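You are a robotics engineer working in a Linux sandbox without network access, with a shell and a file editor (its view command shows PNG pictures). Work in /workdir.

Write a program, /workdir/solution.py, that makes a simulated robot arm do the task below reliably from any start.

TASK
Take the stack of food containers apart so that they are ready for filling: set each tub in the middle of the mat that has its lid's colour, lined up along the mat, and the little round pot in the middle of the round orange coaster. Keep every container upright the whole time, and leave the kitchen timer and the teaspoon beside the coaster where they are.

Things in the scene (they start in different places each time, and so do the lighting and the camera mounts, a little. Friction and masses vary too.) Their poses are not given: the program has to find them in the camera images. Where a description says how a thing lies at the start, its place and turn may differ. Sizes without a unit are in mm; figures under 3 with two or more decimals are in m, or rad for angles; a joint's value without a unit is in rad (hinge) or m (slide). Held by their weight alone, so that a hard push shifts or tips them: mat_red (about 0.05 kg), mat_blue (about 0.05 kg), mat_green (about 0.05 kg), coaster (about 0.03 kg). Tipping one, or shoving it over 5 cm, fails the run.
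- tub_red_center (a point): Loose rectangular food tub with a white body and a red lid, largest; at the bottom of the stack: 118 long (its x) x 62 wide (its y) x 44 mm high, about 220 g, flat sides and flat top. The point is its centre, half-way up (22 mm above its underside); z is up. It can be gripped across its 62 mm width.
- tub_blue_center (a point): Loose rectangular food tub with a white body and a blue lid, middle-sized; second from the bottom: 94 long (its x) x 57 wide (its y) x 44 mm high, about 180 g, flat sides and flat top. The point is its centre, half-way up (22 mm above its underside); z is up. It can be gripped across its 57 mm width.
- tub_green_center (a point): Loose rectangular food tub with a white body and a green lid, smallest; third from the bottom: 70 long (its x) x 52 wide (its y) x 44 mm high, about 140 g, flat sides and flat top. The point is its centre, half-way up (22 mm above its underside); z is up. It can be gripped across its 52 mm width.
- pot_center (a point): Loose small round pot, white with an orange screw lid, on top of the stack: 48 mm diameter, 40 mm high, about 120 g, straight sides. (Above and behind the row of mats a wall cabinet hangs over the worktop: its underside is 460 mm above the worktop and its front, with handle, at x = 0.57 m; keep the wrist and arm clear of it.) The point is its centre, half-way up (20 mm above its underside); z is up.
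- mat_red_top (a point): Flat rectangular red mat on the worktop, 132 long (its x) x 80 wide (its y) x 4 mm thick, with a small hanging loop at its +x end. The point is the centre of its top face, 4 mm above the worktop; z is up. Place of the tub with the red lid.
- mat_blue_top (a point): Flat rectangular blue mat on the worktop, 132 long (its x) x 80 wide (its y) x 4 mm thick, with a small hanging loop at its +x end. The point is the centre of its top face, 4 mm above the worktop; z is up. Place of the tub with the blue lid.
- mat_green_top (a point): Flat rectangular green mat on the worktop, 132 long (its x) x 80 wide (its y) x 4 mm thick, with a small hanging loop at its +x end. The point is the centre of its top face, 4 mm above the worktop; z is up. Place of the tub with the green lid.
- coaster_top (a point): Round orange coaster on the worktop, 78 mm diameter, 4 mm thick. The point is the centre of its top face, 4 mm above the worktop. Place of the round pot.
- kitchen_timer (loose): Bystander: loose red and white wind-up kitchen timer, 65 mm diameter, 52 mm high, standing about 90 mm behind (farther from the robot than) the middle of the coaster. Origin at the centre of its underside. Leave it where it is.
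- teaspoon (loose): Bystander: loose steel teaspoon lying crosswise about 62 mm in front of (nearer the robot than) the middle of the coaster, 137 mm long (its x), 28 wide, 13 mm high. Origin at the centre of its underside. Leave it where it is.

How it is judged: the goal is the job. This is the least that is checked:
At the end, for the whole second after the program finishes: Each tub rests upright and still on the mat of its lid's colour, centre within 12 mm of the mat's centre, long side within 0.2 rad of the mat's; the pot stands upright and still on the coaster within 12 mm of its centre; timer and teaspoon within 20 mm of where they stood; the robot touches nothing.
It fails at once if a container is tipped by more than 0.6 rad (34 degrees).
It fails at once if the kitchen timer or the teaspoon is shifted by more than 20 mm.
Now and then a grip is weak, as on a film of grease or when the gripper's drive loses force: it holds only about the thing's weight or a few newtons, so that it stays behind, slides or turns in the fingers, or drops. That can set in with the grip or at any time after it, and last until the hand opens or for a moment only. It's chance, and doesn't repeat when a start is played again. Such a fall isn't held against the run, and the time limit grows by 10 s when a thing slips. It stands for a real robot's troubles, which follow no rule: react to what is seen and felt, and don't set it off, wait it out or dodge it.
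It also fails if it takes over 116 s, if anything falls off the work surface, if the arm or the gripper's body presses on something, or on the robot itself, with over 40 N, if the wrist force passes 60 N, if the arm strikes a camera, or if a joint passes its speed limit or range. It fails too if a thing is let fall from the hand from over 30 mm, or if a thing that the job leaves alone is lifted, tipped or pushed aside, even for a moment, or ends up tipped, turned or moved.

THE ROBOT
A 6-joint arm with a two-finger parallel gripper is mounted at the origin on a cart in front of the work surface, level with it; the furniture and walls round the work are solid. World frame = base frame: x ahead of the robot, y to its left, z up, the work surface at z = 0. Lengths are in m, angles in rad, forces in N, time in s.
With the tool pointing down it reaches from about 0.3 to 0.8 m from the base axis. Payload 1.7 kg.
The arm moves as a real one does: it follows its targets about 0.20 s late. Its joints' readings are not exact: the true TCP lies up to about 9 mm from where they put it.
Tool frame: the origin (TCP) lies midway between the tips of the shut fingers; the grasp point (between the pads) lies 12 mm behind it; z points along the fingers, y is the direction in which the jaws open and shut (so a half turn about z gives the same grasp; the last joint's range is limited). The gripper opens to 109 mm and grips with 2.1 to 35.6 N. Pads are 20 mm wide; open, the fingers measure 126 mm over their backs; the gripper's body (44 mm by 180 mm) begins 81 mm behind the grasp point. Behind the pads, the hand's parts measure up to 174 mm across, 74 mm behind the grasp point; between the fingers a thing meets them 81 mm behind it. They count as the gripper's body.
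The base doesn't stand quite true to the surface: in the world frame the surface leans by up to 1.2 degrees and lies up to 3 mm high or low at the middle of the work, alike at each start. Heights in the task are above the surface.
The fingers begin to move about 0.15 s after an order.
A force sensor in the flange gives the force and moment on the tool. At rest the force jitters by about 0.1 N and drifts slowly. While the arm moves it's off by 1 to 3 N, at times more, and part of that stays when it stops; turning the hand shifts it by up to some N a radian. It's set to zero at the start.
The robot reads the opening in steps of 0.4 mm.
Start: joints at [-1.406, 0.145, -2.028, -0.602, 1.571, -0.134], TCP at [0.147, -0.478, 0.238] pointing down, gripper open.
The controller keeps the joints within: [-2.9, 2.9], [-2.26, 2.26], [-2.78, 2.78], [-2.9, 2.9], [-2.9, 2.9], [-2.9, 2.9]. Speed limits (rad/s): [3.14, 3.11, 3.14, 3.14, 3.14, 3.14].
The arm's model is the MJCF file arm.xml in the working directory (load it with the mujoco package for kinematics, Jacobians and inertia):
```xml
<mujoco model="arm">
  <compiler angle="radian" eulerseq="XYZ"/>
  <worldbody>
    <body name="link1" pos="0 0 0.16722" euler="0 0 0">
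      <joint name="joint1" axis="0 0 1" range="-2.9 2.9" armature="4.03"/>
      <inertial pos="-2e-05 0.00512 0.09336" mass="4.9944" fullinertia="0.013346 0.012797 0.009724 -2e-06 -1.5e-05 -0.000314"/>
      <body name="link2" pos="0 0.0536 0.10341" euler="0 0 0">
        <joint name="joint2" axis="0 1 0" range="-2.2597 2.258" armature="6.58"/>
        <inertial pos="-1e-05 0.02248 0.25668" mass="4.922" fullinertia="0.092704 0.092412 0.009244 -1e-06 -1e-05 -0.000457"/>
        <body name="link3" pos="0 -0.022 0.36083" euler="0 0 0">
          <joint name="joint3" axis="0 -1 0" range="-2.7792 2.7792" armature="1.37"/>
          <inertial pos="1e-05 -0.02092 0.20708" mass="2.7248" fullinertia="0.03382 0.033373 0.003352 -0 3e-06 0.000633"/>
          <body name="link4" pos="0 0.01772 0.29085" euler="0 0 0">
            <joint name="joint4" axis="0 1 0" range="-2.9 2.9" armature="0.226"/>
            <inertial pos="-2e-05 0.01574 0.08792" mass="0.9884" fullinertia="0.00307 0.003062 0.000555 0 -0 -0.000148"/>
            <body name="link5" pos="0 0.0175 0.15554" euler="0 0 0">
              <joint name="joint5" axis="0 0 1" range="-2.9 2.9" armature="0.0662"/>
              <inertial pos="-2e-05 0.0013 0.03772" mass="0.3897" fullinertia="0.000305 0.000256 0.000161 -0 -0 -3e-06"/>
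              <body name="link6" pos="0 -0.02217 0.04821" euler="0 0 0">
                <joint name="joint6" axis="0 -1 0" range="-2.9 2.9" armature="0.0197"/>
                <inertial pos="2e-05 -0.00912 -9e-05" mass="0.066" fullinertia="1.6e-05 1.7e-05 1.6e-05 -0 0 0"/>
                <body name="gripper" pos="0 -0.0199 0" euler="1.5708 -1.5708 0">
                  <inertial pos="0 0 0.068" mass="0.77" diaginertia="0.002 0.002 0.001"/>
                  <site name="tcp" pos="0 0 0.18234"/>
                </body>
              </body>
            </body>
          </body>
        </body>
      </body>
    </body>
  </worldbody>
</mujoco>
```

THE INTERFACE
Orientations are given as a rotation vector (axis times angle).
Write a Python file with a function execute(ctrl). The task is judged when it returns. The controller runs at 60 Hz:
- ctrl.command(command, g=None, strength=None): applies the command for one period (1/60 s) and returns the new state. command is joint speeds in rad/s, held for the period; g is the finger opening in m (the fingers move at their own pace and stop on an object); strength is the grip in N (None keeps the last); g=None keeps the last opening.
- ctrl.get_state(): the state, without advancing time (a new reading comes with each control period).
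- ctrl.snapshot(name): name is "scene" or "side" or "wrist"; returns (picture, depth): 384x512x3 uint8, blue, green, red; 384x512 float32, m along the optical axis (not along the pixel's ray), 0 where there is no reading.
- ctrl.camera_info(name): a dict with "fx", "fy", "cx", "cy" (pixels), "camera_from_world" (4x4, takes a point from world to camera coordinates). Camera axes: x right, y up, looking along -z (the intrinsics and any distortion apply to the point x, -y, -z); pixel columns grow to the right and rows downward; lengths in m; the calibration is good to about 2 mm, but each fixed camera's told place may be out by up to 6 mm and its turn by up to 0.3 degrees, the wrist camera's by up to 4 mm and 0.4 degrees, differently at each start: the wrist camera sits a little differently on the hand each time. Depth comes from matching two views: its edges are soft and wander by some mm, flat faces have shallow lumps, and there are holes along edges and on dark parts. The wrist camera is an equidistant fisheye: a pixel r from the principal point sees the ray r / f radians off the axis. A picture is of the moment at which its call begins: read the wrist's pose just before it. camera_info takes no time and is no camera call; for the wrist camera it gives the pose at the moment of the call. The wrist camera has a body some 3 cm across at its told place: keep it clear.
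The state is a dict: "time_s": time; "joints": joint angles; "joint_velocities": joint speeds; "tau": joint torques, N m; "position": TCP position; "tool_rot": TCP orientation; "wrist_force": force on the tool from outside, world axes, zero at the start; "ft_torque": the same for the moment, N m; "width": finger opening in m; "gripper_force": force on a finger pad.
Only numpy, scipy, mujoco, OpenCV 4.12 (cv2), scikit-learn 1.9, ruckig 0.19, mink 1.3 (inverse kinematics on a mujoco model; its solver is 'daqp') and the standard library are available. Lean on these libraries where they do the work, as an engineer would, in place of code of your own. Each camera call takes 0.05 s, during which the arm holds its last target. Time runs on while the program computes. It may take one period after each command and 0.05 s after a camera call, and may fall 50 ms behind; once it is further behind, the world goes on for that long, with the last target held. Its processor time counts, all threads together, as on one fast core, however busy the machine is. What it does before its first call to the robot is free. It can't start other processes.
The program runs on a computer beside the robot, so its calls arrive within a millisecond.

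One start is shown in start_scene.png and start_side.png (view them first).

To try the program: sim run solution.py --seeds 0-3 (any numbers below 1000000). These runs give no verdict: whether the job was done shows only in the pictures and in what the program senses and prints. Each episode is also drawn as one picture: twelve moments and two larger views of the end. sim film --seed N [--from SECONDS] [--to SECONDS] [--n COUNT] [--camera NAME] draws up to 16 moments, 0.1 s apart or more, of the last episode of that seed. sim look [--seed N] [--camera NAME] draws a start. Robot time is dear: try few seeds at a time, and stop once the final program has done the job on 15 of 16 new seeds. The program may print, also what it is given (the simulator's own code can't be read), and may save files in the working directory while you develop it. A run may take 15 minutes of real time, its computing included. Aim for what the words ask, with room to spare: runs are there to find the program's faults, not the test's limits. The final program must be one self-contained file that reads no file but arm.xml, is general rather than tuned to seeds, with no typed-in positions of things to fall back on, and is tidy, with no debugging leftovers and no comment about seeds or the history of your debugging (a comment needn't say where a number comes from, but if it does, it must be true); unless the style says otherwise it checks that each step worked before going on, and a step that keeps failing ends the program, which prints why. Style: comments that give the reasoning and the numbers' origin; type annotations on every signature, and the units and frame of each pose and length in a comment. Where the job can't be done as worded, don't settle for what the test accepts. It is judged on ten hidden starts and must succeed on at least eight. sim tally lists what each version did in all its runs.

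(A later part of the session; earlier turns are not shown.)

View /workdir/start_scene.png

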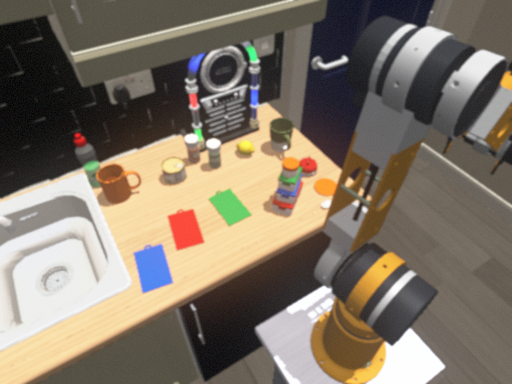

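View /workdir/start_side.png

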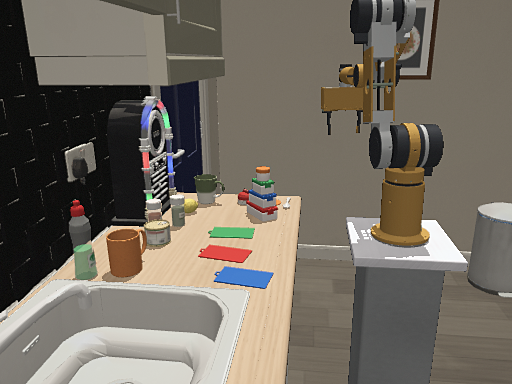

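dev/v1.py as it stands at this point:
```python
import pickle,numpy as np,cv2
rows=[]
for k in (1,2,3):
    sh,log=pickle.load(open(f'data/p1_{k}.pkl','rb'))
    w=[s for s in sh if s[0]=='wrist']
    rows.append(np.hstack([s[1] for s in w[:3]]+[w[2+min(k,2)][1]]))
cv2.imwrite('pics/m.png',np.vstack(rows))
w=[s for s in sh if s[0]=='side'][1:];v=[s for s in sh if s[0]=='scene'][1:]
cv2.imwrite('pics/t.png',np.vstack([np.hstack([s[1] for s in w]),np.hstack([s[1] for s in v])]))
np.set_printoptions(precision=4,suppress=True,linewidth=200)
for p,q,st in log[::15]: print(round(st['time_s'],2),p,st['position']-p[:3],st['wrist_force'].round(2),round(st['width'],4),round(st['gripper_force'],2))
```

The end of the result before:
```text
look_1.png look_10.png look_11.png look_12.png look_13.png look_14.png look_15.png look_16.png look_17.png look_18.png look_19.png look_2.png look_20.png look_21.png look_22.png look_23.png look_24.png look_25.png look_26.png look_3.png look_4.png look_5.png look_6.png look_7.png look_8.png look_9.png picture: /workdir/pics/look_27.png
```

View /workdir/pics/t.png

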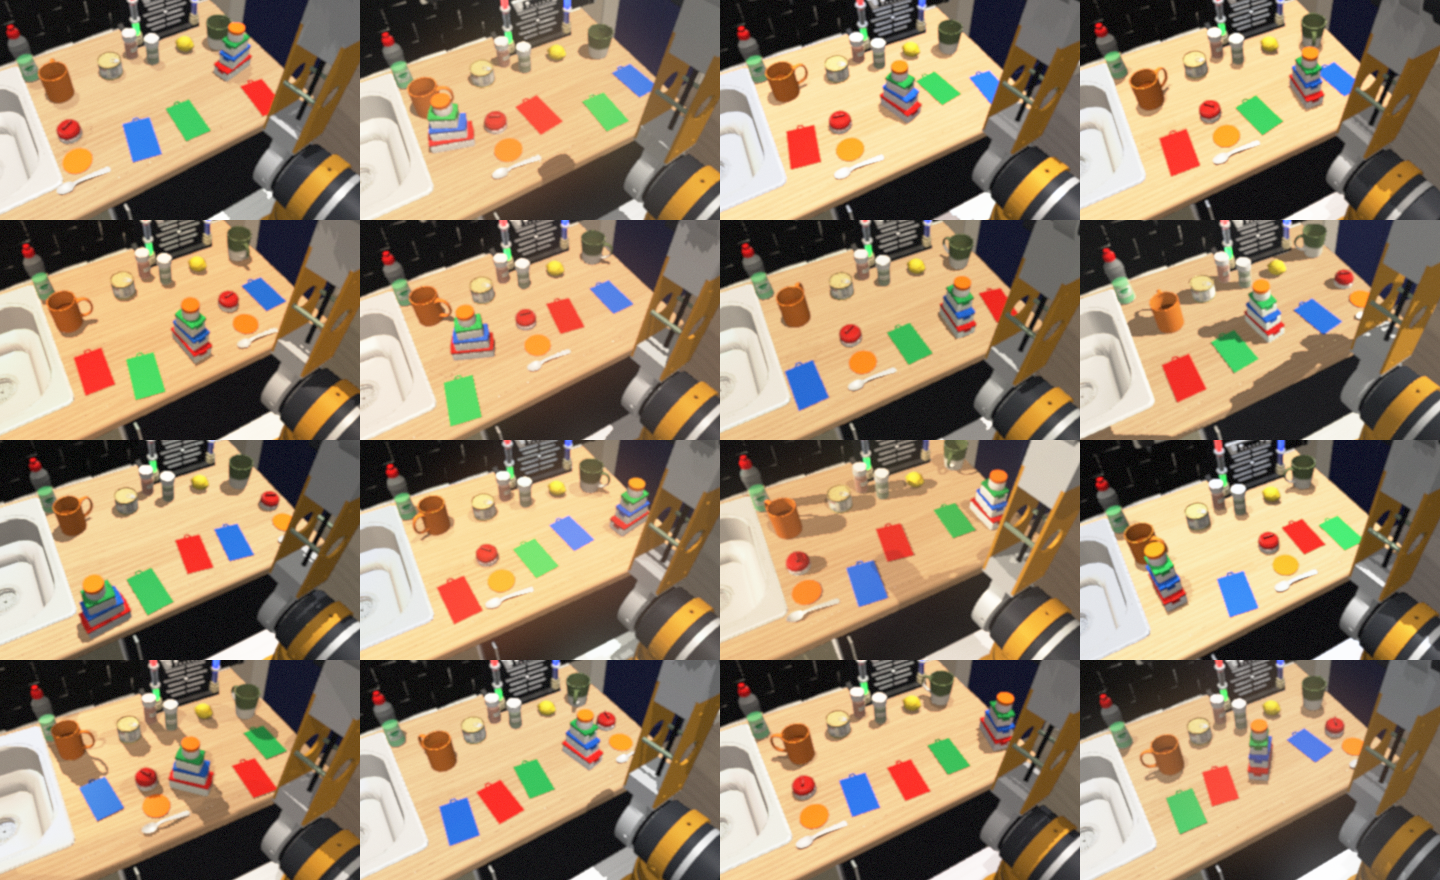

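```bash
cd /workdir; cat > solution.py <<'E'
"""Unstack four food containers onto their mats and coaster.

Everything is measured with the wrist camera, from close to where the hand will
work, so that the joints' reading errors (up to 9 mm) nearly cancel. The held
container is measured with the same camera as its mat, which cancels the error
of the camera's mount and also shows whether it has slipped.

Units are m, rad, N and s. Frames:
  world  the robot's base frame, as the joint readings put it.
  hand   the tool frame turned half a turn about its x: origin at the TCP, x towards
         the wrist camera, y along the jaws' travel, z from the fingertips to the wrist.
  face   the top of a lid, mat or coaster: origin at its centre, x along it, z up.
A "pose" is a 4x4 matrix; it is in the world frame unless a comment says otherwise.
"""
from __future__ import annotations

from dataclasses import dataclass
from typing import Any, Callable

import cv2
import mink
import mujoco
import numpy as np
import ruckig
from scipy.optimize import least_squares
from scipy.spatial import cKDTree
from scipy.spatial.transform import Rotation

cv2.setNumThreads(1)  # processor time counts over all threads, so more of them gain nothing

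Array = np.ndarray
DT = 1 / 60  # s, control period


@dataclass(frozen=True)
class Shape:
    """A thing with a flat coloured top. Sizes in m, from the task."""
    name: str
    colour: str
    length: float
    width: float
    height: float
    skirt: float  # how far the colour reaches down its sides (read off the pictures)

    @property
    def round(self) -> bool:
        return self.length == self.width


# Each container and its place, from the top of the stack down.
PLACES = {
    Shape("pot", "orange", 0.048, 0.048, 0.040, 0.012): Shape("coaster", "orange", 0.078, 0.078, 0.004, 0.004),
    Shape("green tub", "green", 0.070, 0.052, 0.044, 0.012): Shape("green mat", "green", 0.132, 0.080, 0.004, 0.004),
    Shape("blue tub", "blue", 0.094, 0.057, 0.044, 0.012): Shape("blue mat", "blue", 0.132, 0.080, 0.004, 0.004),
    Shape("red tub", "red", 0.118, 0.062, 0.044, 0.012): Shape("red mat", "red", 0.132, 0.080, 0.004, 0.004),
}

# OpenCV hue (0-179) as centre and half range, around the clusters in the wrist pictures.
HUES = {"red": (178, 9), "orange": (17, 10), "green": (62, 22), "blue": (112, 18)}

# World x and y bounds (m) of the part of the worktop that is searched: what the arm reaches.
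SEARCH_X, SEARCH_Y = (0.30, 0.75), (-0.45, 0.45)
# TCP positions (world, m) from which the wrist camera covers that area with overlap,
# 0.1 m above the 0.172 m stack and in front of the cabinet.
VIEWPOINTS = [(0.43, y, 0.28) for y in (-0.23, 0.0, 0.23)]

# The cabinet's front is at x = 0.57 and its underside 0.46 up. In the fixed cameras' depth
# the wrist reaches 0.265 above the TCP and about 0.035 ahead of it.
CABINET_X = 0.57 - 0.035 - 0.025  # m, world: beyond this TCP x the wrist must stay low
CABINET_Z = 0.46 - 0.265 - 0.015  # m above the worktop: highest TCP there
MIN_RADIUS = 0.37  # m from the base axis: nearer, a low hand folds joint 3 to its limit

OPEN = 0.109  # m, widest opening
GRIP_FORCE = 30.0  # N, over ten times the heaviest tub's weight
TIP_GAP = 0.012  # m, fingertips above a gripped container's underside
SIDE_MARGIN = 0.015  # m kept beside obstacles when travelling
TOP_MARGIN = 0.020  # m kept above them: little, so that a lost container falls flat
PLACE_TOLERANCE = (0.006, 0.08)  # m, rad: at most half of what the task allows
ATTEMPTS = 5  # grips per container before giving up

# Speed (m/s) and acceleration (m/s^2) of the TCP.
FREE, CARRY, NEAR, CREEP = (0.45, 1.5), (0.28, 0.9), (0.15, 0.8), (0.014, 0.2)


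class Failure(Exception):
    """A step failed for good: the program ends."""


class Slip(Exception):
    """The container is not, or no longer, firmly in the hand."""


# ---------------------------------------------------------------- geometry

FLIP = np.diag([1.0, -1.0, -1.0, 1.0])  # pose of the hand frame in the tool frame, and back


def to_pose(coords: Array) -> Array:
    """Pose from (x, y, z in m; yaw, then lean about world x and y, in rad)."""
    pose = np.eye(4)
    pose[:3, :3] = Rotation.from_euler("zxy", coords[3:]).as_matrix()
    pose[:3, 3] = coords[:3]
    return pose


def to_coords(pose: Array) -> Array:
    """The inverse of to_pose."""
    return np.r_[pose[:3, 3], Rotation.from_matrix(pose[:3, :3]).as_euler("zxy")]


def shift(x: float = 0.0, y: float = 0.0, z: float = 0.0, yaw: float = 0.0) -> Array:
    """Pose of a frame moved (m) and turned (rad) within its parent frame."""
    return to_pose(np.array([x, y, z, yaw, 0.0, 0.0]))


def with_yaw(pose: Array, yaw: float) -> Array:
    """The pose turned about its own z to the given world yaw (rad)."""
    return pose @ shift(yaw=yaw - to_coords(pose)[3])


def lean(pose: Array) -> float:
    """Angle (rad) between a pose's z and its parent frame's."""
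    return float(np.arccos(np.clip(pose[2, 2], -1.0, 1.0)))


def half_turn(angle: float) -> float:
    """An angle (rad) folded into -pi/2..pi/2: tubs and mats look alike half a turn on."""
    return (angle + np.pi / 2) % np.pi - np.pi / 2


def into(pose: Array, points: Array) -> Array:
    """Points (m) of the parent frame, expressed in the pose's own frame."""
    return (points - pose[:3, 3].astype(points.dtype)) @ pose[:3, :3].astype(points.dtype)


def box_distance(points: Array, half: Array) -> Array:
    """Signed distance (m, negative inside) of points from a box centred on their origin."""
    out = np.abs(points) - half
    return np.linalg.norm(np.maximum(out, 0.0), axis=-1) + np.minimum(out.max(axis=-1), 0.0)


def fit_plane(points: Array) -> Array:
    """Pose on the plane that most of the points (world, m) lie in, z along its upward normal."""
    points = points[::max(1, len(points) // 1500)].astype(float)
    mean = points.mean(axis=0)
    basis = np.c_[points[:, :2] - mean[:2], np.ones(len(points))]
    plane = np.array([0.0, 0.0, np.median(points[:, 2])])
    for scale in (0.004, 0.001):  # m, narrowing down to the depth's noise
        plane = least_squares(lambda p: basis @ p - points[:, 2], plane, lambda p: basis,
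                              loss="cauchy", f_scale=scale, max_nfev=12).x
    return to_pose(np.array([*mean[:2], plane[2], 0.0, np.arctan(plane[1]), -np.arctan(plane[0])]))


def hand_boxes(opening: float) -> list[tuple[Array, Array]]:
    """The hand as boxes (centre, half size; hand frame, m), from the task's sizes and wrist depth."""
    jaw = opening / 2
    boxes = [((0.0, 0.0, 0.140), (0.022, 0.090, 0.047)),  # body
             ((0.0, 0.0, 0.087), (0.020, jaw + 0.033, 0.007)),  # finger carriages
             ((0.065, -0.010, 0.163), (0.020, 0.020, 0.020))]  # camera
    for side in (-1, 1):
        boxes += [((0.0, side * (jaw + 0.0045), 0.0175), (0.010, 0.0045, 0.0175)),  # pad
                  ((0.0, side * (jaw + 0.007), 0.058), (0.010, 0.007, 0.023))]  # shank
    return [(np.array(centre), np.array(half)) for centre, half in boxes]


def surface_points(shape: Shape, face: Array) -> Array:
    """Points (world, m) some 8 mm apart over the top and sides of a container."""
    axes = [np.linspace(-size / 2, size / 2, int(size / 0.008) + 2) for size in (shape.length, shape.width)]
    grid = np.stack(np.meshgrid(*axes, np.linspace(-shape.height, 0.0, 5)), axis=-1).reshape(-1, 3)
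    distance = outline_distance(shape, grid[:, :2])
    grid = grid[(distance < 0.002) & ((distance > -0.005) | (grid[:, 2] == 0.0))]
    return grid @ face[:3, :3].T + face[:3, 3]


def outline_distance(shape: Shape, xy: Array) -> Array:
    """Signed distance (m, negative inside) of points (face frame, m) from the shape's outline."""
    if shape.round:
        return np.linalg.norm(xy, axis=-1) - shape.width / 2
    return box_distance(xy, np.array([shape.length, shape.width]) / 2)


# ---------------------------------------------------------------- seeing

def grown(mask: Array, pixels: int) -> Array:
    """A mask widened by so many pixels all round."""
    return cv2.dilate(mask.astype(np.uint8), np.ones((2 * pixels + 1,) * 2, np.uint8)) > 0


def fisheye_rays(info: dict[str, Any]) -> Array:
    """Per pixel, the point (camera frame, m) seen at 1 m of depth along the optical axis."""
    row, col = np.mgrid[:384, :512]
    x, y = (col - info["cx"]) / info["fx"], (row - info["cy"]) / info["fy"]
    angle = np.maximum(np.hypot(x, y), 1e-9)
    scale = np.tan(angle) / angle
    return np.stack([x * scale, -y * scale, -np.ones_like(x)], axis=-1).astype(np.float32)


class View:
    """One wrist picture with a world point (m) for each pixel."""

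    def __init__(self, image: Array, depth: Array, rays: Array, camera: Array, hand: Array,
                 opening: float) -> None:
        """camera and hand are poses; rays come from fisheye_rays; opening is in m."""
        self.hand = hand
        self.eye = camera[:3, 3]
        self.rays = rays @ camera[:3, :3].T.astype(np.float32)
        kernel = np.ones((3, 3), np.uint8)
        for _ in range(3):  # holes are a few pixels wide; they take their nearer side's depth
            nearest = cv2.erode(np.where(depth > 0, depth, np.float32(9.0)), kernel)
            depth = np.where(depth > 0, depth, np.where(nearest < 9.0, nearest, np.float32(0.0)))
        self.points = self.rays * depth[..., None] + self.eye.astype(np.float32)
        # Soft edges leave points in mid-air; they show as a step of over 8 mm between neighbours.
        self.solid = cv2.morphologyEx(depth, cv2.MORPH_GRADIENT, kernel) < 0.008
        self.hsv = cv2.cvtColor(image, cv2.COLOR_BGR2HSV).astype(np.int16)

        # The hand is orange in parts, so it is masked by its shape, grown by the mount's error.
        x, y, z = np.moveaxis(into(hand, self.points), -1, 0)
        finger = (np.abs(x) < 0.015) & (np.abs(np.abs(y) - opening / 2 - 0.007) < 0.012) & (z > -0.006)
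        self.blocked = finger | ((np.abs(x) < 0.03) & (np.abs(y) < 0.1) & (z > 0.06)) | (depth == 0)
        x, y, z = np.moveaxis(self.points, -1, 0)
        self.usable = (~self.blocked & (x > SEARCH_X[0]) & (x < SEARCH_X[1])
                       & (y > SEARCH_Y[0]) & (y < SEARCH_Y[1]) & (z > -0.03) & (z < 0.35))
        self.low = self.usable & (z < 0.03)  # the worktop, with its lean and the reading errors

    def coloured(self, colour: str) -> Array:
        """Mask of the pixels of a colour."""
        hue, saturation, value = np.moveaxis(self.hsv, -1, 0)
        centre, spread = HUES[colour]
        least = 70
        if colour == "orange":  # wood has the same hue, but is some 70 or more less saturated
            least = np.median(saturation[self.low][::20]) + 40 if self.low.any() else 150
        return (np.abs((hue - centre + 90) % 180 - 90) <= spread) & (saturation > least) & (value > 25)

    def find(self, shape: Shape, table: Array) -> tuple[Array, float] | None:
        """The pose of the shape's face and the share of its outline that was seen, if it is in view."""
        colour = self.coloured(shape.colour) & self.usable
        height = into(table, self.points)[..., 2]
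        # Lids are 40 mm up or more and mats 4 mm: that tells those of one colour apart.
        level = height > 0.025 if shape in PLACES else height < 0.015
        seeds = cv2.morphologyEx((colour & level & self.solid).astype(np.uint8), cv2.MORPH_OPEN,
                                 np.ones((3, 3), np.uint8))
        _, labels, stats, _ = cv2.connectedComponentsWithStats(seeds)
        areas = stats[1:, cv2.CC_STAT_AREA]
        fits = [self._fit_face(shape, colour, labels == k + 1)
                for k in np.argsort(-areas)[:4] if areas[k] > 150]
        return max((fit for fit in fits if fit), key=lambda fit: fit[1], default=None)

    def _fit_face(self, shape: Shape, colour: Array, seed: Array) -> tuple[Array, float] | None:
        """Fit the known outline to a patch: depth gives its plane, colour its sharper edges."""
        plane = fit_plane(self.points[seed])
        above = into(plane, self.points)[..., 2]
        if lean(plane) > 0.8 or np.mean(np.abs(above[seed]) < 0.003) < 0.5:
            return None
        # The cut at half a container's height parts a lid from a mat of its colour behind it.
        _, labels = cv2.connectedComponents((colour & (above > -0.022) & (above < 0.010)).astype(np.uint8))
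        counts = np.bincount(labels[seed])
        counts[0] = 0
        patch = (labels == counts.argmax()).astype(np.uint8)
        contour = max(cv2.findContours(patch, cv2.RETR_EXTERNAL, cv2.CHAIN_APPROX_NONE)[0], key=len)[:, 0]
        hidden = self.blocked | (above > 0.010)  # where something covers the face, its edge is not its own
        hidden[[0, -1]] = hidden[:, [0, -1]] = True
        col, row = contour.T
        own = ~grown(hidden, 3)[row, col]
        if own.sum() < 30:
            return None

        # From the side the skirt adds to the silhouette, so each ray is cut at its top and bottom.
        eye, rays = into(plane, self.eye), self.rays[row, col] @ plane[:3, :3]
        cuts = np.stack([eye[:2] + rays[:, :2] * ((z - eye[2]) / rays[:, 2:]) for z in (0.0, -shape.skirt)])
        corners = cv2.boxPoints(cv2.minAreaRect((cuts[0] * 1000).astype(np.float32))) / 1000
        side = max(corners[1] - corners[0], corners[2] - corners[1], key=np.linalg.norm)
        cuts = cuts[:, own]

        def local(p: Array) -> Array:
            """The cuts in the face frame p = (x, y in m, yaw in rad) within the plane."""
            cos, sin = np.cos(p[2]), np.sin(p[2])
            return (cuts - p[:2]) @ np.array([[cos, -sin], [sin, cos]])

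        def misfit(p: Array) -> Array:
            """Distance (m) of each edge ray from the silhouette."""
            return outline_distance(shape, local(p)).min(axis=0)

        p = np.array([*corners.mean(axis=0), np.arctan2(side[1], side[0])], dtype=float)
        for loss in ("soft_l1", "cauchy"):  # the second pass ignores a mat's loop and a lid's clips
            p = least_squares(misfit, p, loss=loss, f_scale=0.001, x_scale=[1, 1, 20], max_nfev=25).x
        good = np.abs(misfit(p)) < 0.003
        bearing = np.arctan2(*(local(p)[0, good] / [shape.length, shape.width]).T)
        seen = float(np.mean(np.histogram(bearing, 24, (-np.pi, np.pi))[0] > 0))
        if good.mean() < 0.7 or seen < 0.5:
            return None
        face = plane @ shift(p[0], p[1], yaw=p[2])
        return with_yaw(face, 0.0 if shape.round else half_turn(to_coords(face)[3])), seen * good.mean()


# ---------------------------------------------------------------- moving

class Arm:
    """Straight-line hand motion, the gripper and the wrist camera."""

    def __init__(self, ctrl: Any) -> None:
        model = mujoco.MjModel.from_xml_path("arm.xml")
        self.ik = mink.Configuration(model)
        self.task = mink.FrameTask("tcp", "site", position_cost=1.0, orientation_cost=1.0)
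        self.limits = [mink.ConfigurationLimit(model, min_distance_from_limits=0.03)]
        self.ctrl = ctrl
        self.state = ctrl.get_state()
        self.rays = fisheye_rays(ctrl.camera_info("wrist"))
        self.ik.update(self.state["joints"])
        self.target = to_coords(self.pose())  # where the hand has been told to be
        self.opening = OPEN  # m, as ordered

    def pose(self) -> Array:
        """The hand's pose as the joints read."""
        tool = np.eye(4)
        tool[:3, :3] = Rotation.from_rotvec(self.state["tool_rot"]).as_matrix()
        tool[:3, 3] = self.state["position"]
        return tool @ FLIP

    def step(self, target: Array) -> None:
        """Spend one period sending the hand to target (coordinates as in to_pose)."""
        self.target = target
        self.task.set_target(mink.SE3.from_matrix(to_pose(target) @ FLIP))
        speeds = mink.solve_ik(self.ik, [self.task], DT, "daqp", damping=1e-6, limits=self.limits)
        speeds /= max(1.0, np.abs(speeds).max() / 2.4)  # rad/s, three quarters of the joints' limit
        self.ik.integrate_inplace(speeds, DT)
        self.state = self.ctrl.command(speeds, g=self.opening, strength=GRIP_FORCE)

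    def wait(self, seconds: float, until: Callable[[], bool] = lambda: False) -> bool:
        """Hold the target for at most so long; tell whether the condition came true."""
        for _ in range(round(seconds / DT)):
            self.step(self.target)
            if until():
                return True
        return False

    def settle(self) -> None:
        """Let the arm, which follows 0.2 s late, come within 2 mm and 0.01 rad of its target."""
        def arrived() -> bool:
            error = to_coords(self.pose()) - self.target
            return np.linalg.norm(error[:3]) < 0.002 and np.linalg.norm(error[3:]) < 0.01
        self.wait(0.8, arrived)

    def move(self, goal: Array, pace: tuple[float, float], until: Callable[[], bool] = lambda: False) -> bool:
        """Move straight to goal (coordinates as in to_pose); tell whether the condition stopped it."""
        scale = np.array([1, 1, 1, 4, 4, 4])  # rad of turn allowed per m of travel
        job, path = ruckig.InputParameter(6), ruckig.Trajectory(6)
        job.current_position, job.target_position = self.target, goal
        job.max_velocity, job.max_acceleration = pace[0] * scale, pace[1] * scale
        job.max_jerk = 10 * pace[1] * scale  # full acceleration within 0.1 s
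        job.synchronization = ruckig.Synchronization.Phase
        ruckig.Ruckig(6).calculate(job, path)
        for k in range(int(np.ceil(path.duration / DT))):
            self.step(np.array(path.at_time(min((k + 1) * DT, path.duration))[0]))
            if until():
                return True
        return False

    def open(self, opening: float) -> None:
        """Set the opening (m) and wait for the fingers."""
        self.opening = opening
        if not self.wait(1.5, lambda: abs(self.state["width"] - opening) < 0.003):
            raise Failure("the fingers do not open")

    def look(self) -> View:
        """Take a wrist picture."""
        self.state = self.ctrl.get_state()
        camera = np.linalg.inv(self.ctrl.camera_info("wrist")["camera_from_world"])
        image, depth = self.ctrl.snapshot("wrist")
        return View(image, depth, self.rays, camera, self.pose(), self.state["width"])


# ---------------------------------------------------------------- the job

class Job:
    """What is known of the worktop, and the steps that move the containers."""

    def __init__(self, arm: Arm) -> None:
        self.arm = arm
        self.table = np.eye(4)  # pose on the worktop's plane
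        self.faces: dict[Shape, Array] = {}  # last known pose of each face
        self.clutter = np.empty((0, 3))  # world points (m) on all that stands up and is to stay

    def say(self, text: str) -> None:
        print(f"{self.arm.state['time_s']:6.1f} s  {text}")

    # -- keeping clear

    def table_z(self, xy: Array) -> float:
        """World z (m) of the worktop under a world x, y (m)."""
        normal, origin = self.table[:3, 2], self.table[:3, 3]
        return float(origin[2] - normal[:2] @ (xy[:2] - origin[:2]) / normal[2])

    def obstacles(self, without: Shape | None = None) -> Array:
        """World points (m) on the clutter and the containers."""
        return np.vstack([self.clutter] + [surface_points(shape, self.faces[shape])
                                           for shape in PLACES if shape != without])

    def clearance(self, hand: Array, opening: float, points: Array) -> float:
        """Least gap (m) between the points and the hand on its way straight down to a pose."""
        local = into(hand, points)
        gaps = []
        for centre, half in hand_boxes(opening):
            offset = local - centre
            offset[:, 2] = np.minimum(offset[:, 2], 0.0)  # each box sweeps all that is above it
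            gaps.append(box_distance(offset, half).min())
        return float(min(gaps))

    def safe_z(self, coords: Array, boxes: list[tuple[Array, Array]], points: Array) -> float:
        """Lowest world z (m) of the TCP at which the boxes (hand frame) pass over the points."""
        local = into(shift(*coords[:2], yaw=coords[3]), points)
        lowest = -np.inf
        for centre, half in boxes:
            under = np.all(np.abs(local[:, :2] - centre[:2]) < half[:2] + SIDE_MARGIN, axis=1)
            floor = local[under, 2].max(initial=self.table_z(coords) + 0.004)  # mats are 4 mm thick
            lowest = max(lowest, floor + TOP_MARGIN - (centre[2] - half[2]))
        return lowest

    def route(self, goal: Array, boxes: list[tuple[Array, Array]], points: Array, low: bool) -> list[Array]:
        """Waypoints up, across and down to goal (coordinates as in to_pose).

        With low, the way steps down as soon as the highest obstacle is behind.
        """
        start = self.arm.target
        span = np.linalg.norm(goal[:2] - start[:2])
        line = np.linspace(start, goal, 2 + int(max(span / 0.012, abs(goal[3] - start[3]) / 0.15)))
        needed = np.array([self.safe_z(coords, boxes, points) for coords in line])
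        ahead = np.maximum(np.maximum.accumulate(needed[::-1])[::-1], goal[2])
        high = max(ahead[0], start[2])

        def at(coords: Array, z: float) -> Array:
            return np.r_[coords[:2], z, coords[3:]]

        gain = (high - ahead) * np.linspace(span, 0.0, len(line))  # m^2 of height times way saved
        k = int(gain.argmax())
        if low and gain[k] > 0.03 * 0.08:
            way = [at(start, high), at(line[k], high), at(line[k], ahead[k]), at(goal, ahead[k]), goal]
        else:  # ends above the obstacles' level need no vertical leg
            way = [at(start, max(start[2], needed.max())), at(goal, ahead[0]), goal]
        return self.duck([start] + way)

    def duck(self, way: list[Array]) -> list[Array]:
        """The waypoints after the first, bent round the cabinet's front edge, without repeats."""
        ceiling = self.table_z(np.array([CABINET_X, way[-1][1]])) + CABINET_Z
        bent = [way[0]]
        for point in way[1:]:
            last, point = bent[-1], point.copy()
            if point[0] > CABINET_X:
                point[2] = min(point[2], ceiling)
            if (last[0] > CABINET_X) != (point[0] > CABINET_X):
                corner = last + (point - last) * (CABINET_X - last[0]) / (point[0] - last[0])
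                if corner[2] > ceiling + 0.002:
                    bent.append(np.r_[corner[:2], ceiling, corner[3:]])
            if np.abs(point - bent[-1]).max() > 0.001:
                bent.append(point)
        return bent[1:]

    def travel(self, goal: Array) -> None:
        """Take the empty hand, opening it wide, to goal (coordinates as in to_pose)."""
        boxes = hand_boxes(OPEN) + hand_boxes(self.arm.state["width"])
        for point in self.route(goal, boxes, self.obstacles(), low=False):
            if point[2] <= self.arm.target[2] or np.any(point[:2] != self.arm.target[:2]):
                self.arm.opening = OPEN  # not on the way up: neighbours may stand close
            self.arm.move(point, FREE)
        self.arm.open(OPEN)
        self.arm.settle()

    # -- finding things

    def survey(self) -> None:
        """Find the worktop, the containers, their places and the clutter."""
        views = []
        for position in VIEWPOINTS:
            self.arm.move(np.r_[position, 0.0, 0.0, 0.0], FREE)
            self.arm.settle()
            views.append(self.arm.look())
        self.table = fit_plane(np.vstack([view.points[view.low] for view in views]))

        pot, *tubs = PLACES
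        for shape in (pot, *PLACES.values()):
            fits = [fit for view in views if (fit := view.find(shape, self.table))]
            if not fits:
                raise Failure(f"the {shape.name} is not in sight")
            self.faces[shape] = max(fits, key=lambda fit: fit[1])[0]

        points = np.vstack([view.points[view.usable & view.solid][::2] for view in views]).astype(float)
        points = points[into(self.table, points)[:, 2] > 0.009]  # above the mats and the depth's lumps
        cells, counts = np.unique(np.round(points / 0.005), axis=0, return_counts=True)
        points = cells * 0.005
        self.guess_stack(views, tubs, self.faces[pot] @ shift(z=-pot.height))
        stack = np.vstack([surface_points(shape, self.faces[shape]) for shape in PLACES])
        points = points[cKDTree(stack).query(points)[0] > 0.022]  # covers the guess's error
        self.clutter = points[cKDTree(points).query_ball_point(points, 0.009, return_length=True) > 3]

    def guess_stack(self, views: list[View], tubs: list[Shape], top: Array) -> None:
        """Rough poses of the lids under the pose top, from the rims that show in the views."""
        for tub in tubs:
            points = np.vstack([view.points[view.coloured(tub.colour) & view.usable & view.solid]
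                                for view in views])
            rim = into(top, points)
            rim = rim[(np.abs(rim[:, 2] + 0.004) < 0.012) & (np.linalg.norm(rim[:, :2], axis=1) < 0.075), :2]
            if len(rim) < 20:
                raise Failure(f"the {tub.name} is not in sight under the pot")
            starts = [[0.0, 0.0, yaw] for yaw in np.linspace(-1.5, 1.5, 7)]
            rim = rim[::max(1, len(rim) // 300)]

            def misfit(p: Array) -> Array:
                """How far (m) rim points lie outside the lid, and a weak pull to the one above."""
                cos, sin = np.cos(p[2]), np.sin(p[2])
                outside = outline_distance(tub, (rim - p[:2]) @ np.array([[cos, -sin], [sin, cos]]))
                return np.r_[np.maximum(outside, 0.0), 0.3 * p[:2]]

            best = min(starts, key=lambda p: np.sum(misfit(np.array(p)) ** 2))
            x, y, yaw = least_squares(misfit, best, loss="soft_l1", f_scale=0.002, x_scale=[1, 1, 20]).x
            face = top @ shift(x, y, yaw=yaw)
            self.faces[tub] = with_yaw(face, half_turn(to_coords(face)[3]))
            top = self.faces[tub] @ shift(z=-tub.height)

    def inspect(self, shape: Shape, yaw: float | None = None) -> bool:
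        """Measure a face from close above where it was last known; tell whether it was seen."""
        face = to_coords(self.faces[shape])
        yaw = face[3] if yaw is None else yaw
        # The camera is 65 mm ahead of the TCP: 30 mm back puts the face mid-picture. The rise
        # gives a mat and the lid that later stands on it the same viewpoint.
        goal = to_coords(shift(*face[:3], yaw=yaw) @ shift(x=-0.03, z=0.089 - shape.height))
        goal[:2] *= max(1.0, MIN_RADIUS / np.linalg.norm(goal[:2]))
        boxes, points = hand_boxes(OPEN), self.obstacles()
        if max(goal[2], self.safe_z(goal, boxes, points)) > self.table_z(goal) + CABINET_Z:
            goal[0] = min(goal[0], CABINET_X)
        goal[2] = max(goal[2], self.safe_z(goal, boxes, points))
        self.travel(goal)
        fit = self.arm.look().find(shape, self.table)
        if fit:
            self.faces[shape] = fit[0]
            self.say(f"  {shape.name} {to_coords(fit[0]).round(4)} {fit[1]:.2f}")
        return fit is not None

    def locate(self, shape: Shape) -> None:
        """Measure a container, searching the worktop if it is not where it was."""
        expected = self.faces[shape][:3, 3]
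        if self.inspect(shape) and np.linalg.norm(self.faces[shape][:3, 3] - expected) < 0.03:
            return
        if np.any(self.faces[shape][:3, 3] != expected) and self.inspect(shape):
            return
        for position in sorted(VIEWPOINTS, key=lambda position: abs(position[1] - expected[1])):
            self.travel(np.r_[position, 0.0, 0.0, 0.0])
            if fit := self.arm.look().find(shape, self.table):
                self.faces[shape] = fit[0]
                if self.inspect(shape):
                    return
        raise Failure(f"the {shape.name} is not to be seen upright anywhere")

    def misplacement(self, shape: Shape) -> tuple[float, float]:
        """Distance (m) and turn (rad) of a container from standing flat mid-way on its place."""
        offset = np.linalg.inv(self.faces[PLACES[shape]] @ shift(z=shape.height)) @ self.faces[shape]
        turn = 0.0 if shape.round else abs(half_turn(to_coords(offset)[3]))
        return float(np.linalg.norm(offset[:3, 3])), max(turn, lean(offset))

    def in_place(self, shape: Shape) -> bool:
        return bool(np.all(np.less(self.misplacement(shape), PLACE_TOLERANCE)))

    # -- handling

    def best_yaw(self, shape: Shape, face: Array, opening: float) -> Array:
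        """A face's pose; a round one is turned to leave the gripping hand the most room."""
        if not shape.round:
            return face
        points = self.obstacles(without=shape)

        def merit(pose: Array) -> float:
            gap = self.clearance(pose @ shift(z=TIP_GAP - shape.height), opening, points)
            return min(gap, 0.025) - 0.002 * abs(to_coords(pose)[3])  # room enough, then least turn

        return max((with_yaw(face, yaw) for yaw in np.linspace(-np.pi / 2, np.pi / 2, 17)), key=merit)

    def grip(self, shape: Shape) -> None:
        """Close the hand across a container that has just been measured."""
        arm, points = self.arm, self.obstacles(without=shape)
        for play in (0.034, 0.024, 0.014):  # m of opening beyond its width: less where it is tight
            opening = shape.width + play
            hand = self.best_yaw(shape, self.faces[shape], opening) @ shift(z=TIP_GAP - shape.height)
            if (gap := self.clearance(hand, opening, points)) > 0.008:
                break
        self.say(f"  grip gap {gap:.4f} play {play}")
        if gap < -0.003:  # the obstacle points are only good to some mm
            raise Failure(f"there is no room for the fingers beside the {shape.name}")
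        arm.opening = opening
        above = to_coords(hand @ shift(z=shape.height - TIP_GAP + 0.012))
        for point in self.duck([arm.target, above]):
            arm.move(point, FREE)
        arm.wait(0.1)
        force = arm.state["wrist_force"][2]
        if arm.move(to_coords(hand), NEAR, lambda: arm.state["wrist_force"][2] - force > 8.0):
            arm.move(above, NEAR)
            raise Slip("a finger met something on the way down")
        arm.settle()
        arm.opening = 0.0
        firm = arm.wait(1.2, lambda: arm.state["gripper_force"] > 0.7 * GRIP_FORCE)
        arm.wait(0.1)
        self.say(f"  width {arm.state['width']:.4f} force {arm.state['gripper_force']:.1f}")
        if not firm or abs(arm.state["width"] - shape.width) > 0.006:
            raise Slip("the grip did not take")

    def held_pose(self, shape: Shape) -> Array:
        """Pose of the held container's lid in the hand frame."""
        view = self.arm.look()
        fit = view.find(shape, self.table)
        if not fit or self.dropped(shape):
            raise Slip("it is not in the hand")
        self.faces[shape] = fit[0]
        held = np.linalg.inv(view.hand) @ fit[0]
        held = with_yaw(held, 0.0 if shape.round else half_turn(to_coords(held)[3]))
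        self.say(f"  held {to_coords(held).round(4)} {fit[1]:.2f}")
        return held

    def dropped(self, shape: Shape) -> bool:
        """Whether the fingers have closed past the container's width."""
        return self.arm.state["width"] < shape.width - 0.008

    def follow(self, shape: Shape, goal: Array, pace: tuple[float, float]) -> None:
        """Move a held container; goal is the hand's (coordinates as in to_pose)."""
        if self.arm.move(goal, pace, lambda: self.dropped(shape)):
            self.faces[shape] = self.arm.pose() @ shift(z=shape.height - TIP_GAP)
            raise Slip("it fell from the hand")

    def set_down(self, shape: Shape, face: Array, held: Array) -> None:
        """Lower a container, held at held (hand frame), until it stands with its lid at face."""
        arm = self.arm
        hand = to_coords(face @ np.linalg.inv(held))
        up = np.array([0, 0, 1, 0, 0, 0])
        self.follow(shape, hand + 0.005 * up, NEAR)
        arm.settle()
        force = arm.state["wrist_force"][2]
        # 3 N is more than any container weighs, and well above the sensor's error at this pace.
        touched = arm.move(hand - 0.008 * up, CREEP, lambda: arm.state["wrist_force"][2] - force > 3.0)
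        self.say(f"  touched {touched} at {arm.state['position'][2] - hand[2]:.4f}")
        if touched:  # the target has run ahead of the arm, and would press on
            arm.move(np.r_[arm.target[:2], arm.state["position"][2], arm.target[3:]], NEAR)
        self.faces[shape] = face

    def let_go(self, shape: Shape) -> None:
        """Open just clear of the container, and draw the fingers up past its lid."""
        self.arm.open(max(shape.width + 0.018, self.arm.state["width"]))
        for point in self.duck([self.arm.target, to_coords(to_pose(self.arm.target) @ shift(z=0.05))]):
            self.arm.move(point, CARRY)

    def transfer(self, shape: Shape) -> None:
        """Take a container that has just been measured to its place."""
        arm, origin = self.arm, self.faces[shape]
        self.grip(shape)
        origin = with_yaw(origin, arm.target[3]) if shape.round else origin
        gripped = self.held_pose(shape)
        self.follow(shape, arm.target + [0, 0, TOP_MARGIN, 0, 0, 0], NEAR)
        arm.wait(0.2)
        held = self.held_pose(shape)
        change = np.linalg.inv(gripped) @ held
        if np.linalg.norm(change[:3, 3]) > 0.004 or lean(change) > 0.08:
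            self.set_down(shape, origin, held)
            raise Slip("it slid as it was lifted")

        face = self.best_yaw(shape, self.faces[PLACES[shape]] @ shift(z=shape.height), shape.width + 0.018)
        points = self.obstacles(without=shape)
        goal = face @ np.linalg.inv(held)
        self.say(f"  place gap {self.clearance(goal, shape.width + 0.018, points):.4f} yaw {to_coords(goal)[3]:.2f}")
        load = (held[:3, 3] - [0, 0, shape.height / 2], np.array([shape.length, shape.width, shape.height]) / 2)
        for point in self.route(to_coords(goal @ shift(z=TOP_MARGIN)), hand_boxes(shape.width) + [load],
                                points, low=True):
            self.follow(shape, point, CARRY)
        arm.wait(0.2)
        self.set_down(shape, face, self.held_pose(shape))

    def deliver(self, shape: Shape) -> None:
        """Bring one container to its place, again if need be, until the camera shows it there."""
        self.locate(shape)
        for _ in range(ATTEMPTS):
            try:
                self.transfer(shape)
            except Slip as slip:
                self.say(f"{shape.name}: {slip}")
            self.let_go(shape)
            self.locate(shape)
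            distance, turn = self.misplacement(shape)
            self.say(f"{shape.name}: {distance * 1000:.1f} mm and {turn:.3f} rad from its place")
            if self.in_place(shape):
                return
        raise Failure(f"the {shape.name} is not in its place after {ATTEMPTS} grips")

    def run(self) -> None:
        self.survey()
        for place in sorted(PLACES.values(), key=lambda place: -self.faces[place][1, 3]):
            if not self.inspect(place):
                raise Failure(f"the {place.name} is not to be seen from above")
        for shape in PLACES:
            self.deliver(shape)


def execute(ctrl: Any) -> None:
    job = Job(Arm(ctrl))
    try:
        job.run()
        job.say("done")
    except Failure as failure:
        job.say(f"stopped: {failure}")
E
cat > dev/off1.py <<'E'
import sys,pickle,time,numpy as np
sys.path.insert(0,'.');import solution as S
from scipy.spatial.transform import Rotation
np.set_printoptions(precision=4,suppress=True,linewidth=200)
def mk(im,dp,info,st):
    T=np.eye(4);T[:3,:3]=Rotation.from_rotvec(st['tool_rot']).as_matrix();T[:3,3]=st['position']
    return S.View(im,dp,S.fisheye_rays(info),np.linalg.inv(info['camera_from_world']),T@S.FLIP,st['width'])
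if __name__=='__main__':
  for k in (1,2,3):
    sh,log=pickle.load(open(f'data/p1_{k}.pkl','rb'))
    t=time.time();vs=[mk(*s[1:]) for s in sh if s[0]=='wrist'][:3];print('view',(time.time()-t)/5)
    class A:
        i=0;state={'time_s':0}
        def move(s,*a):pass
        def settle(s):pass
        def look(s): s.i+=1;return vs[s.i-1]
    j=S.Job(A());t=time.time();j.survey();print('survey',time.time()-t,len(j.clutter))
    for s in j.faces:
        print(s.name,S.to_coords(j.faces[s]))
        for v in vs:
            t=time.time();f=v.find(s,j.table)
            if f:print('    ',S.to_coords(f[0]),round(f[1],2),round(time.time()-t,3))
E
python dev/off1.py
```

```text
view 0.038330602645874026
survey 0.5944831371307373 941
pot [ 0.4149 -0.3063  0.1825  0.     -0.0087 -0.0216]
     [ 0.4149 -0.3063  0.1825  0.     -0.0087 -0.0216] 1.0 0.033
coaster [ 0.4199  0.2586  0.0111  0.      0.0005 -0.0225]
     [ 0.4209  0.2572  0.011  -0.     -0.0058 -0.0236] 0.85 0.039
     [ 0.4199  0.2586  0.0111  0.      0.0005 -0.0225] 1.0 0.035
green mat [ 0.4578  0.1439  0.0119 -0.1197  0.0021 -0.025 ]
     [ 0.4594  0.143   0.0127 -0.1192 -0.0012 -0.0305] 0.69 0.035
     [ 0.4578  0.1439  0.0119 -0.1197  0.0021 -0.025 ] 0.91 0.034
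blue mat [ 0.4312 -0.1438  0.013   0.0613 -0.0152 -0.0278]
     [ 0.4312 -0.1438  0.013   0.0613 -0.0152 -0.0278] 0.76 0.039
red mat [ 0.522   0.0054  0.015  -0.1139 -0.0051 -0.0293]
     [ 0.5222  0.0038  0.014  -0.1143 -0.0095 -0.0252] 0.77 0.029
     [ 0.522   0.0054  0.015  -0.1139 -0.0051 -0.0293] 0.94 0.028
     [ 0.5206  0.0075  0.0131 -0.1102  0.0043 -0.026 ] 0.86 0.032
green tub [ 0.4149 -0.3039  0.1424 -0.334  -0.0087 -0.0216]
     [ 0.4116 -0.3084  0.1412 -0.3399 -0.0687 -0.0101] 0.55 0.038
blue tub [ 0.4143 -0.303   0.0984 -0.347  -0.0087 -0.0216]
     [ 0.4104 -0.3082  0.0966 -0.3818 -0.0372 -0.0138] 0.53 0.026
red tub [ 0.4155 -0.3027  0.0544 -0.3942 -0.0087 -0.0216]
     [ 0.4147 -0.3068  0.0656 -0.3741  0.0686  0.1841] 0.54 0.027
     [ 0.4137 -0.3053  0.0543 -0.3804 -0.0999  0.007 ] 0.58 0.057
view 0.03548412322998047
survey 0.47685980796813965 517
pot [ 0.4327 -0.2928  0.1839  0.     -0.0096 -0.0227]
     [ 0.4327 -0.2928  0.1839  0.     -0.0096 -0.0227] 0.96 0.025
     [ 0.4324 -0.2922  0.1824 -0.     -0.0252 -0.0184] 0.62 0.029
coaster [ 0.4332  0.1586  0.0134 -0.     -0.0031 -0.03  ]
     [ 0.434   0.1572  0.0118 -0.     -0.0115 -0.0285] 0.6 0.032
     [ 0.4332  0.1586  0.0134 -0.     -0.0031 -0.03  ] 1.0 0.034
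     [ 0.4317  0.1616  0.0124  0.      0.0054 -0.0235] 1.0 0.025
green mat [ 0.4459 -0.1403  0.0145  0.1834 -0.0001 -0.0267]
     [ 0.4459 -0.1427  0.0149  0.1836 -0.01   -0.0281] 0.9 0.032
     [ 0.4459 -0.1403  0.0145  0.1834 -0.0001 -0.0267] 0.94 0.027
blue mat [ 0.4331  0.3068  0.0131 -0.1408 -0.0004 -0.0251]
     [ 0.4331  0.3068  0.0131 -0.1408 -0.0004 -0.0251] 0.81 0.026
red mat [ 0.4563 -0.0052  0.0145  0.0318 -0.0022 -0.0296]
     [ 0.4569 -0.0069  0.014   0.035  -0.0088 -0.0273] 0.69 0.024
     [ 0.4563 -0.0052  0.0145  0.0318 -0.0022 -0.0296] 0.94 0.026
     [ 0.4546 -0.0033  0.0124  0.0282  0.0048 -0.0263] 0.66 0.027
green tub [ 0.4345 -0.2883  0.1439  0.0658 -0.0096 -0.0227]
     [ 0.4348 -0.2919  0.1453  0.0787 -0.0232  0.0401] 0.51 0.025
     [ 0.4352 -0.2916  0.1425  0.062  -0.0592 -0.0279] 0.49 0.024
blue tub [ 0.4365 -0.288   0.0999  0.0058 -0.0096 -0.0227]
     [ 0.4352 -0.2931  0.0985  0.0237 -0.0539 -0.0285] 0.6 0.03
red tub [ 0.4375 -0.2877  0.0559  0.0038 -0.0096 -0.0227]
     [ 0.4384 -0.2919  0.0542  0.0115 -0.0365 -0.0356] 0.58 0.05
view 0.03160581588745117
survey 0.602186918258667 656
pot [ 0.5186  0.0118  0.1814 -0.     -0.004  -0.0334]
     [ 0.5208  0.0096  0.1791  0.      0.0009 -0.0326] 0.77 0.046
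     [ 0.5186  0.0118  0.1814 -0.     -0.004  -0.0334] 1.0 0.037
     [ 0.5163  0.0157  0.1805 -0.     -0.0192 -0.0268] 0.84 0.044
coaster [ 0.4517  0.2858  0.0098 -0.     -0.0025 -0.0292]
     [ 0.4543  0.2846  0.0086  0.     -0.0101 -0.0295] 0.91 0.037
     [ 0.4517  0.2858  0.0098 -0.     -0.0025 -0.0292] 1.0 0.032
green mat [ 0.4076 -0.294   0.0122  0.0501 -0.0179 -0.0281]
     [ 0.4076 -0.294   0.0122  0.0501 -0.0179 -0.0281] 0.94 0.036
blue mat [ 0.4441 -0.078   0.0115 -0.1834 -0.0074 -0.0287]
     [ 0.4453 -0.0795  0.01   -0.1814 -0.0152 -0.0303] 0.84 0.036
     [ 0.4441 -0.078   0.0115 -0.1834 -0.0074 -0.0287] 0.94 0.036
red mat [ 0.4325  0.1411  0.0096 -0.1673 -0.0011 -0.0292]
     [ 0.4366  0.1357  0.0064 -0.1969 -0.0195 -0.0291] 0.6 0.038
     [ 0.4347  0.1386  0.0093 -0.1704 -0.0085 -0.0308] 0.94 0.034
     [ 0.4325  0.1411  0.0096 -0.1673 -0.0011 -0.0292] 0.94 0.032
green tub [ 0.5165  0.0136  0.1413 -0.1366 -0.004  -0.0334]
     [ 0.5197  0.0156  0.1389 -0.1276  0.0416 -0.0354] 0.6 0.028
     [ 0.5147  0.0128  0.1403 -0.1181 -0.0364 -0.0286] 0.53 0.029
blue tub [ 0.5166  0.0137  0.0973 -0.0419 -0.004  -0.0334]
     [ 0.5202  0.0155  0.0946 -0.0371  0.0297 -0.0296] 0.52 0.03
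     [ 0.5167  0.0132  0.096  -0.0469 -0.0342 -0.0314] 0.53 0.031
red tub [ 0.5225  0.0142  0.0535 -0.1451 -0.004  -0.0334]
     [ 0.5247  0.0139  0.0518 -0.1305  0.0666 -0.04  ] 0.54 0.027
     [ 0.5213  0.0146  0.0514 -0.1292 -0.013  -0.0239] 0.54 0.065
```

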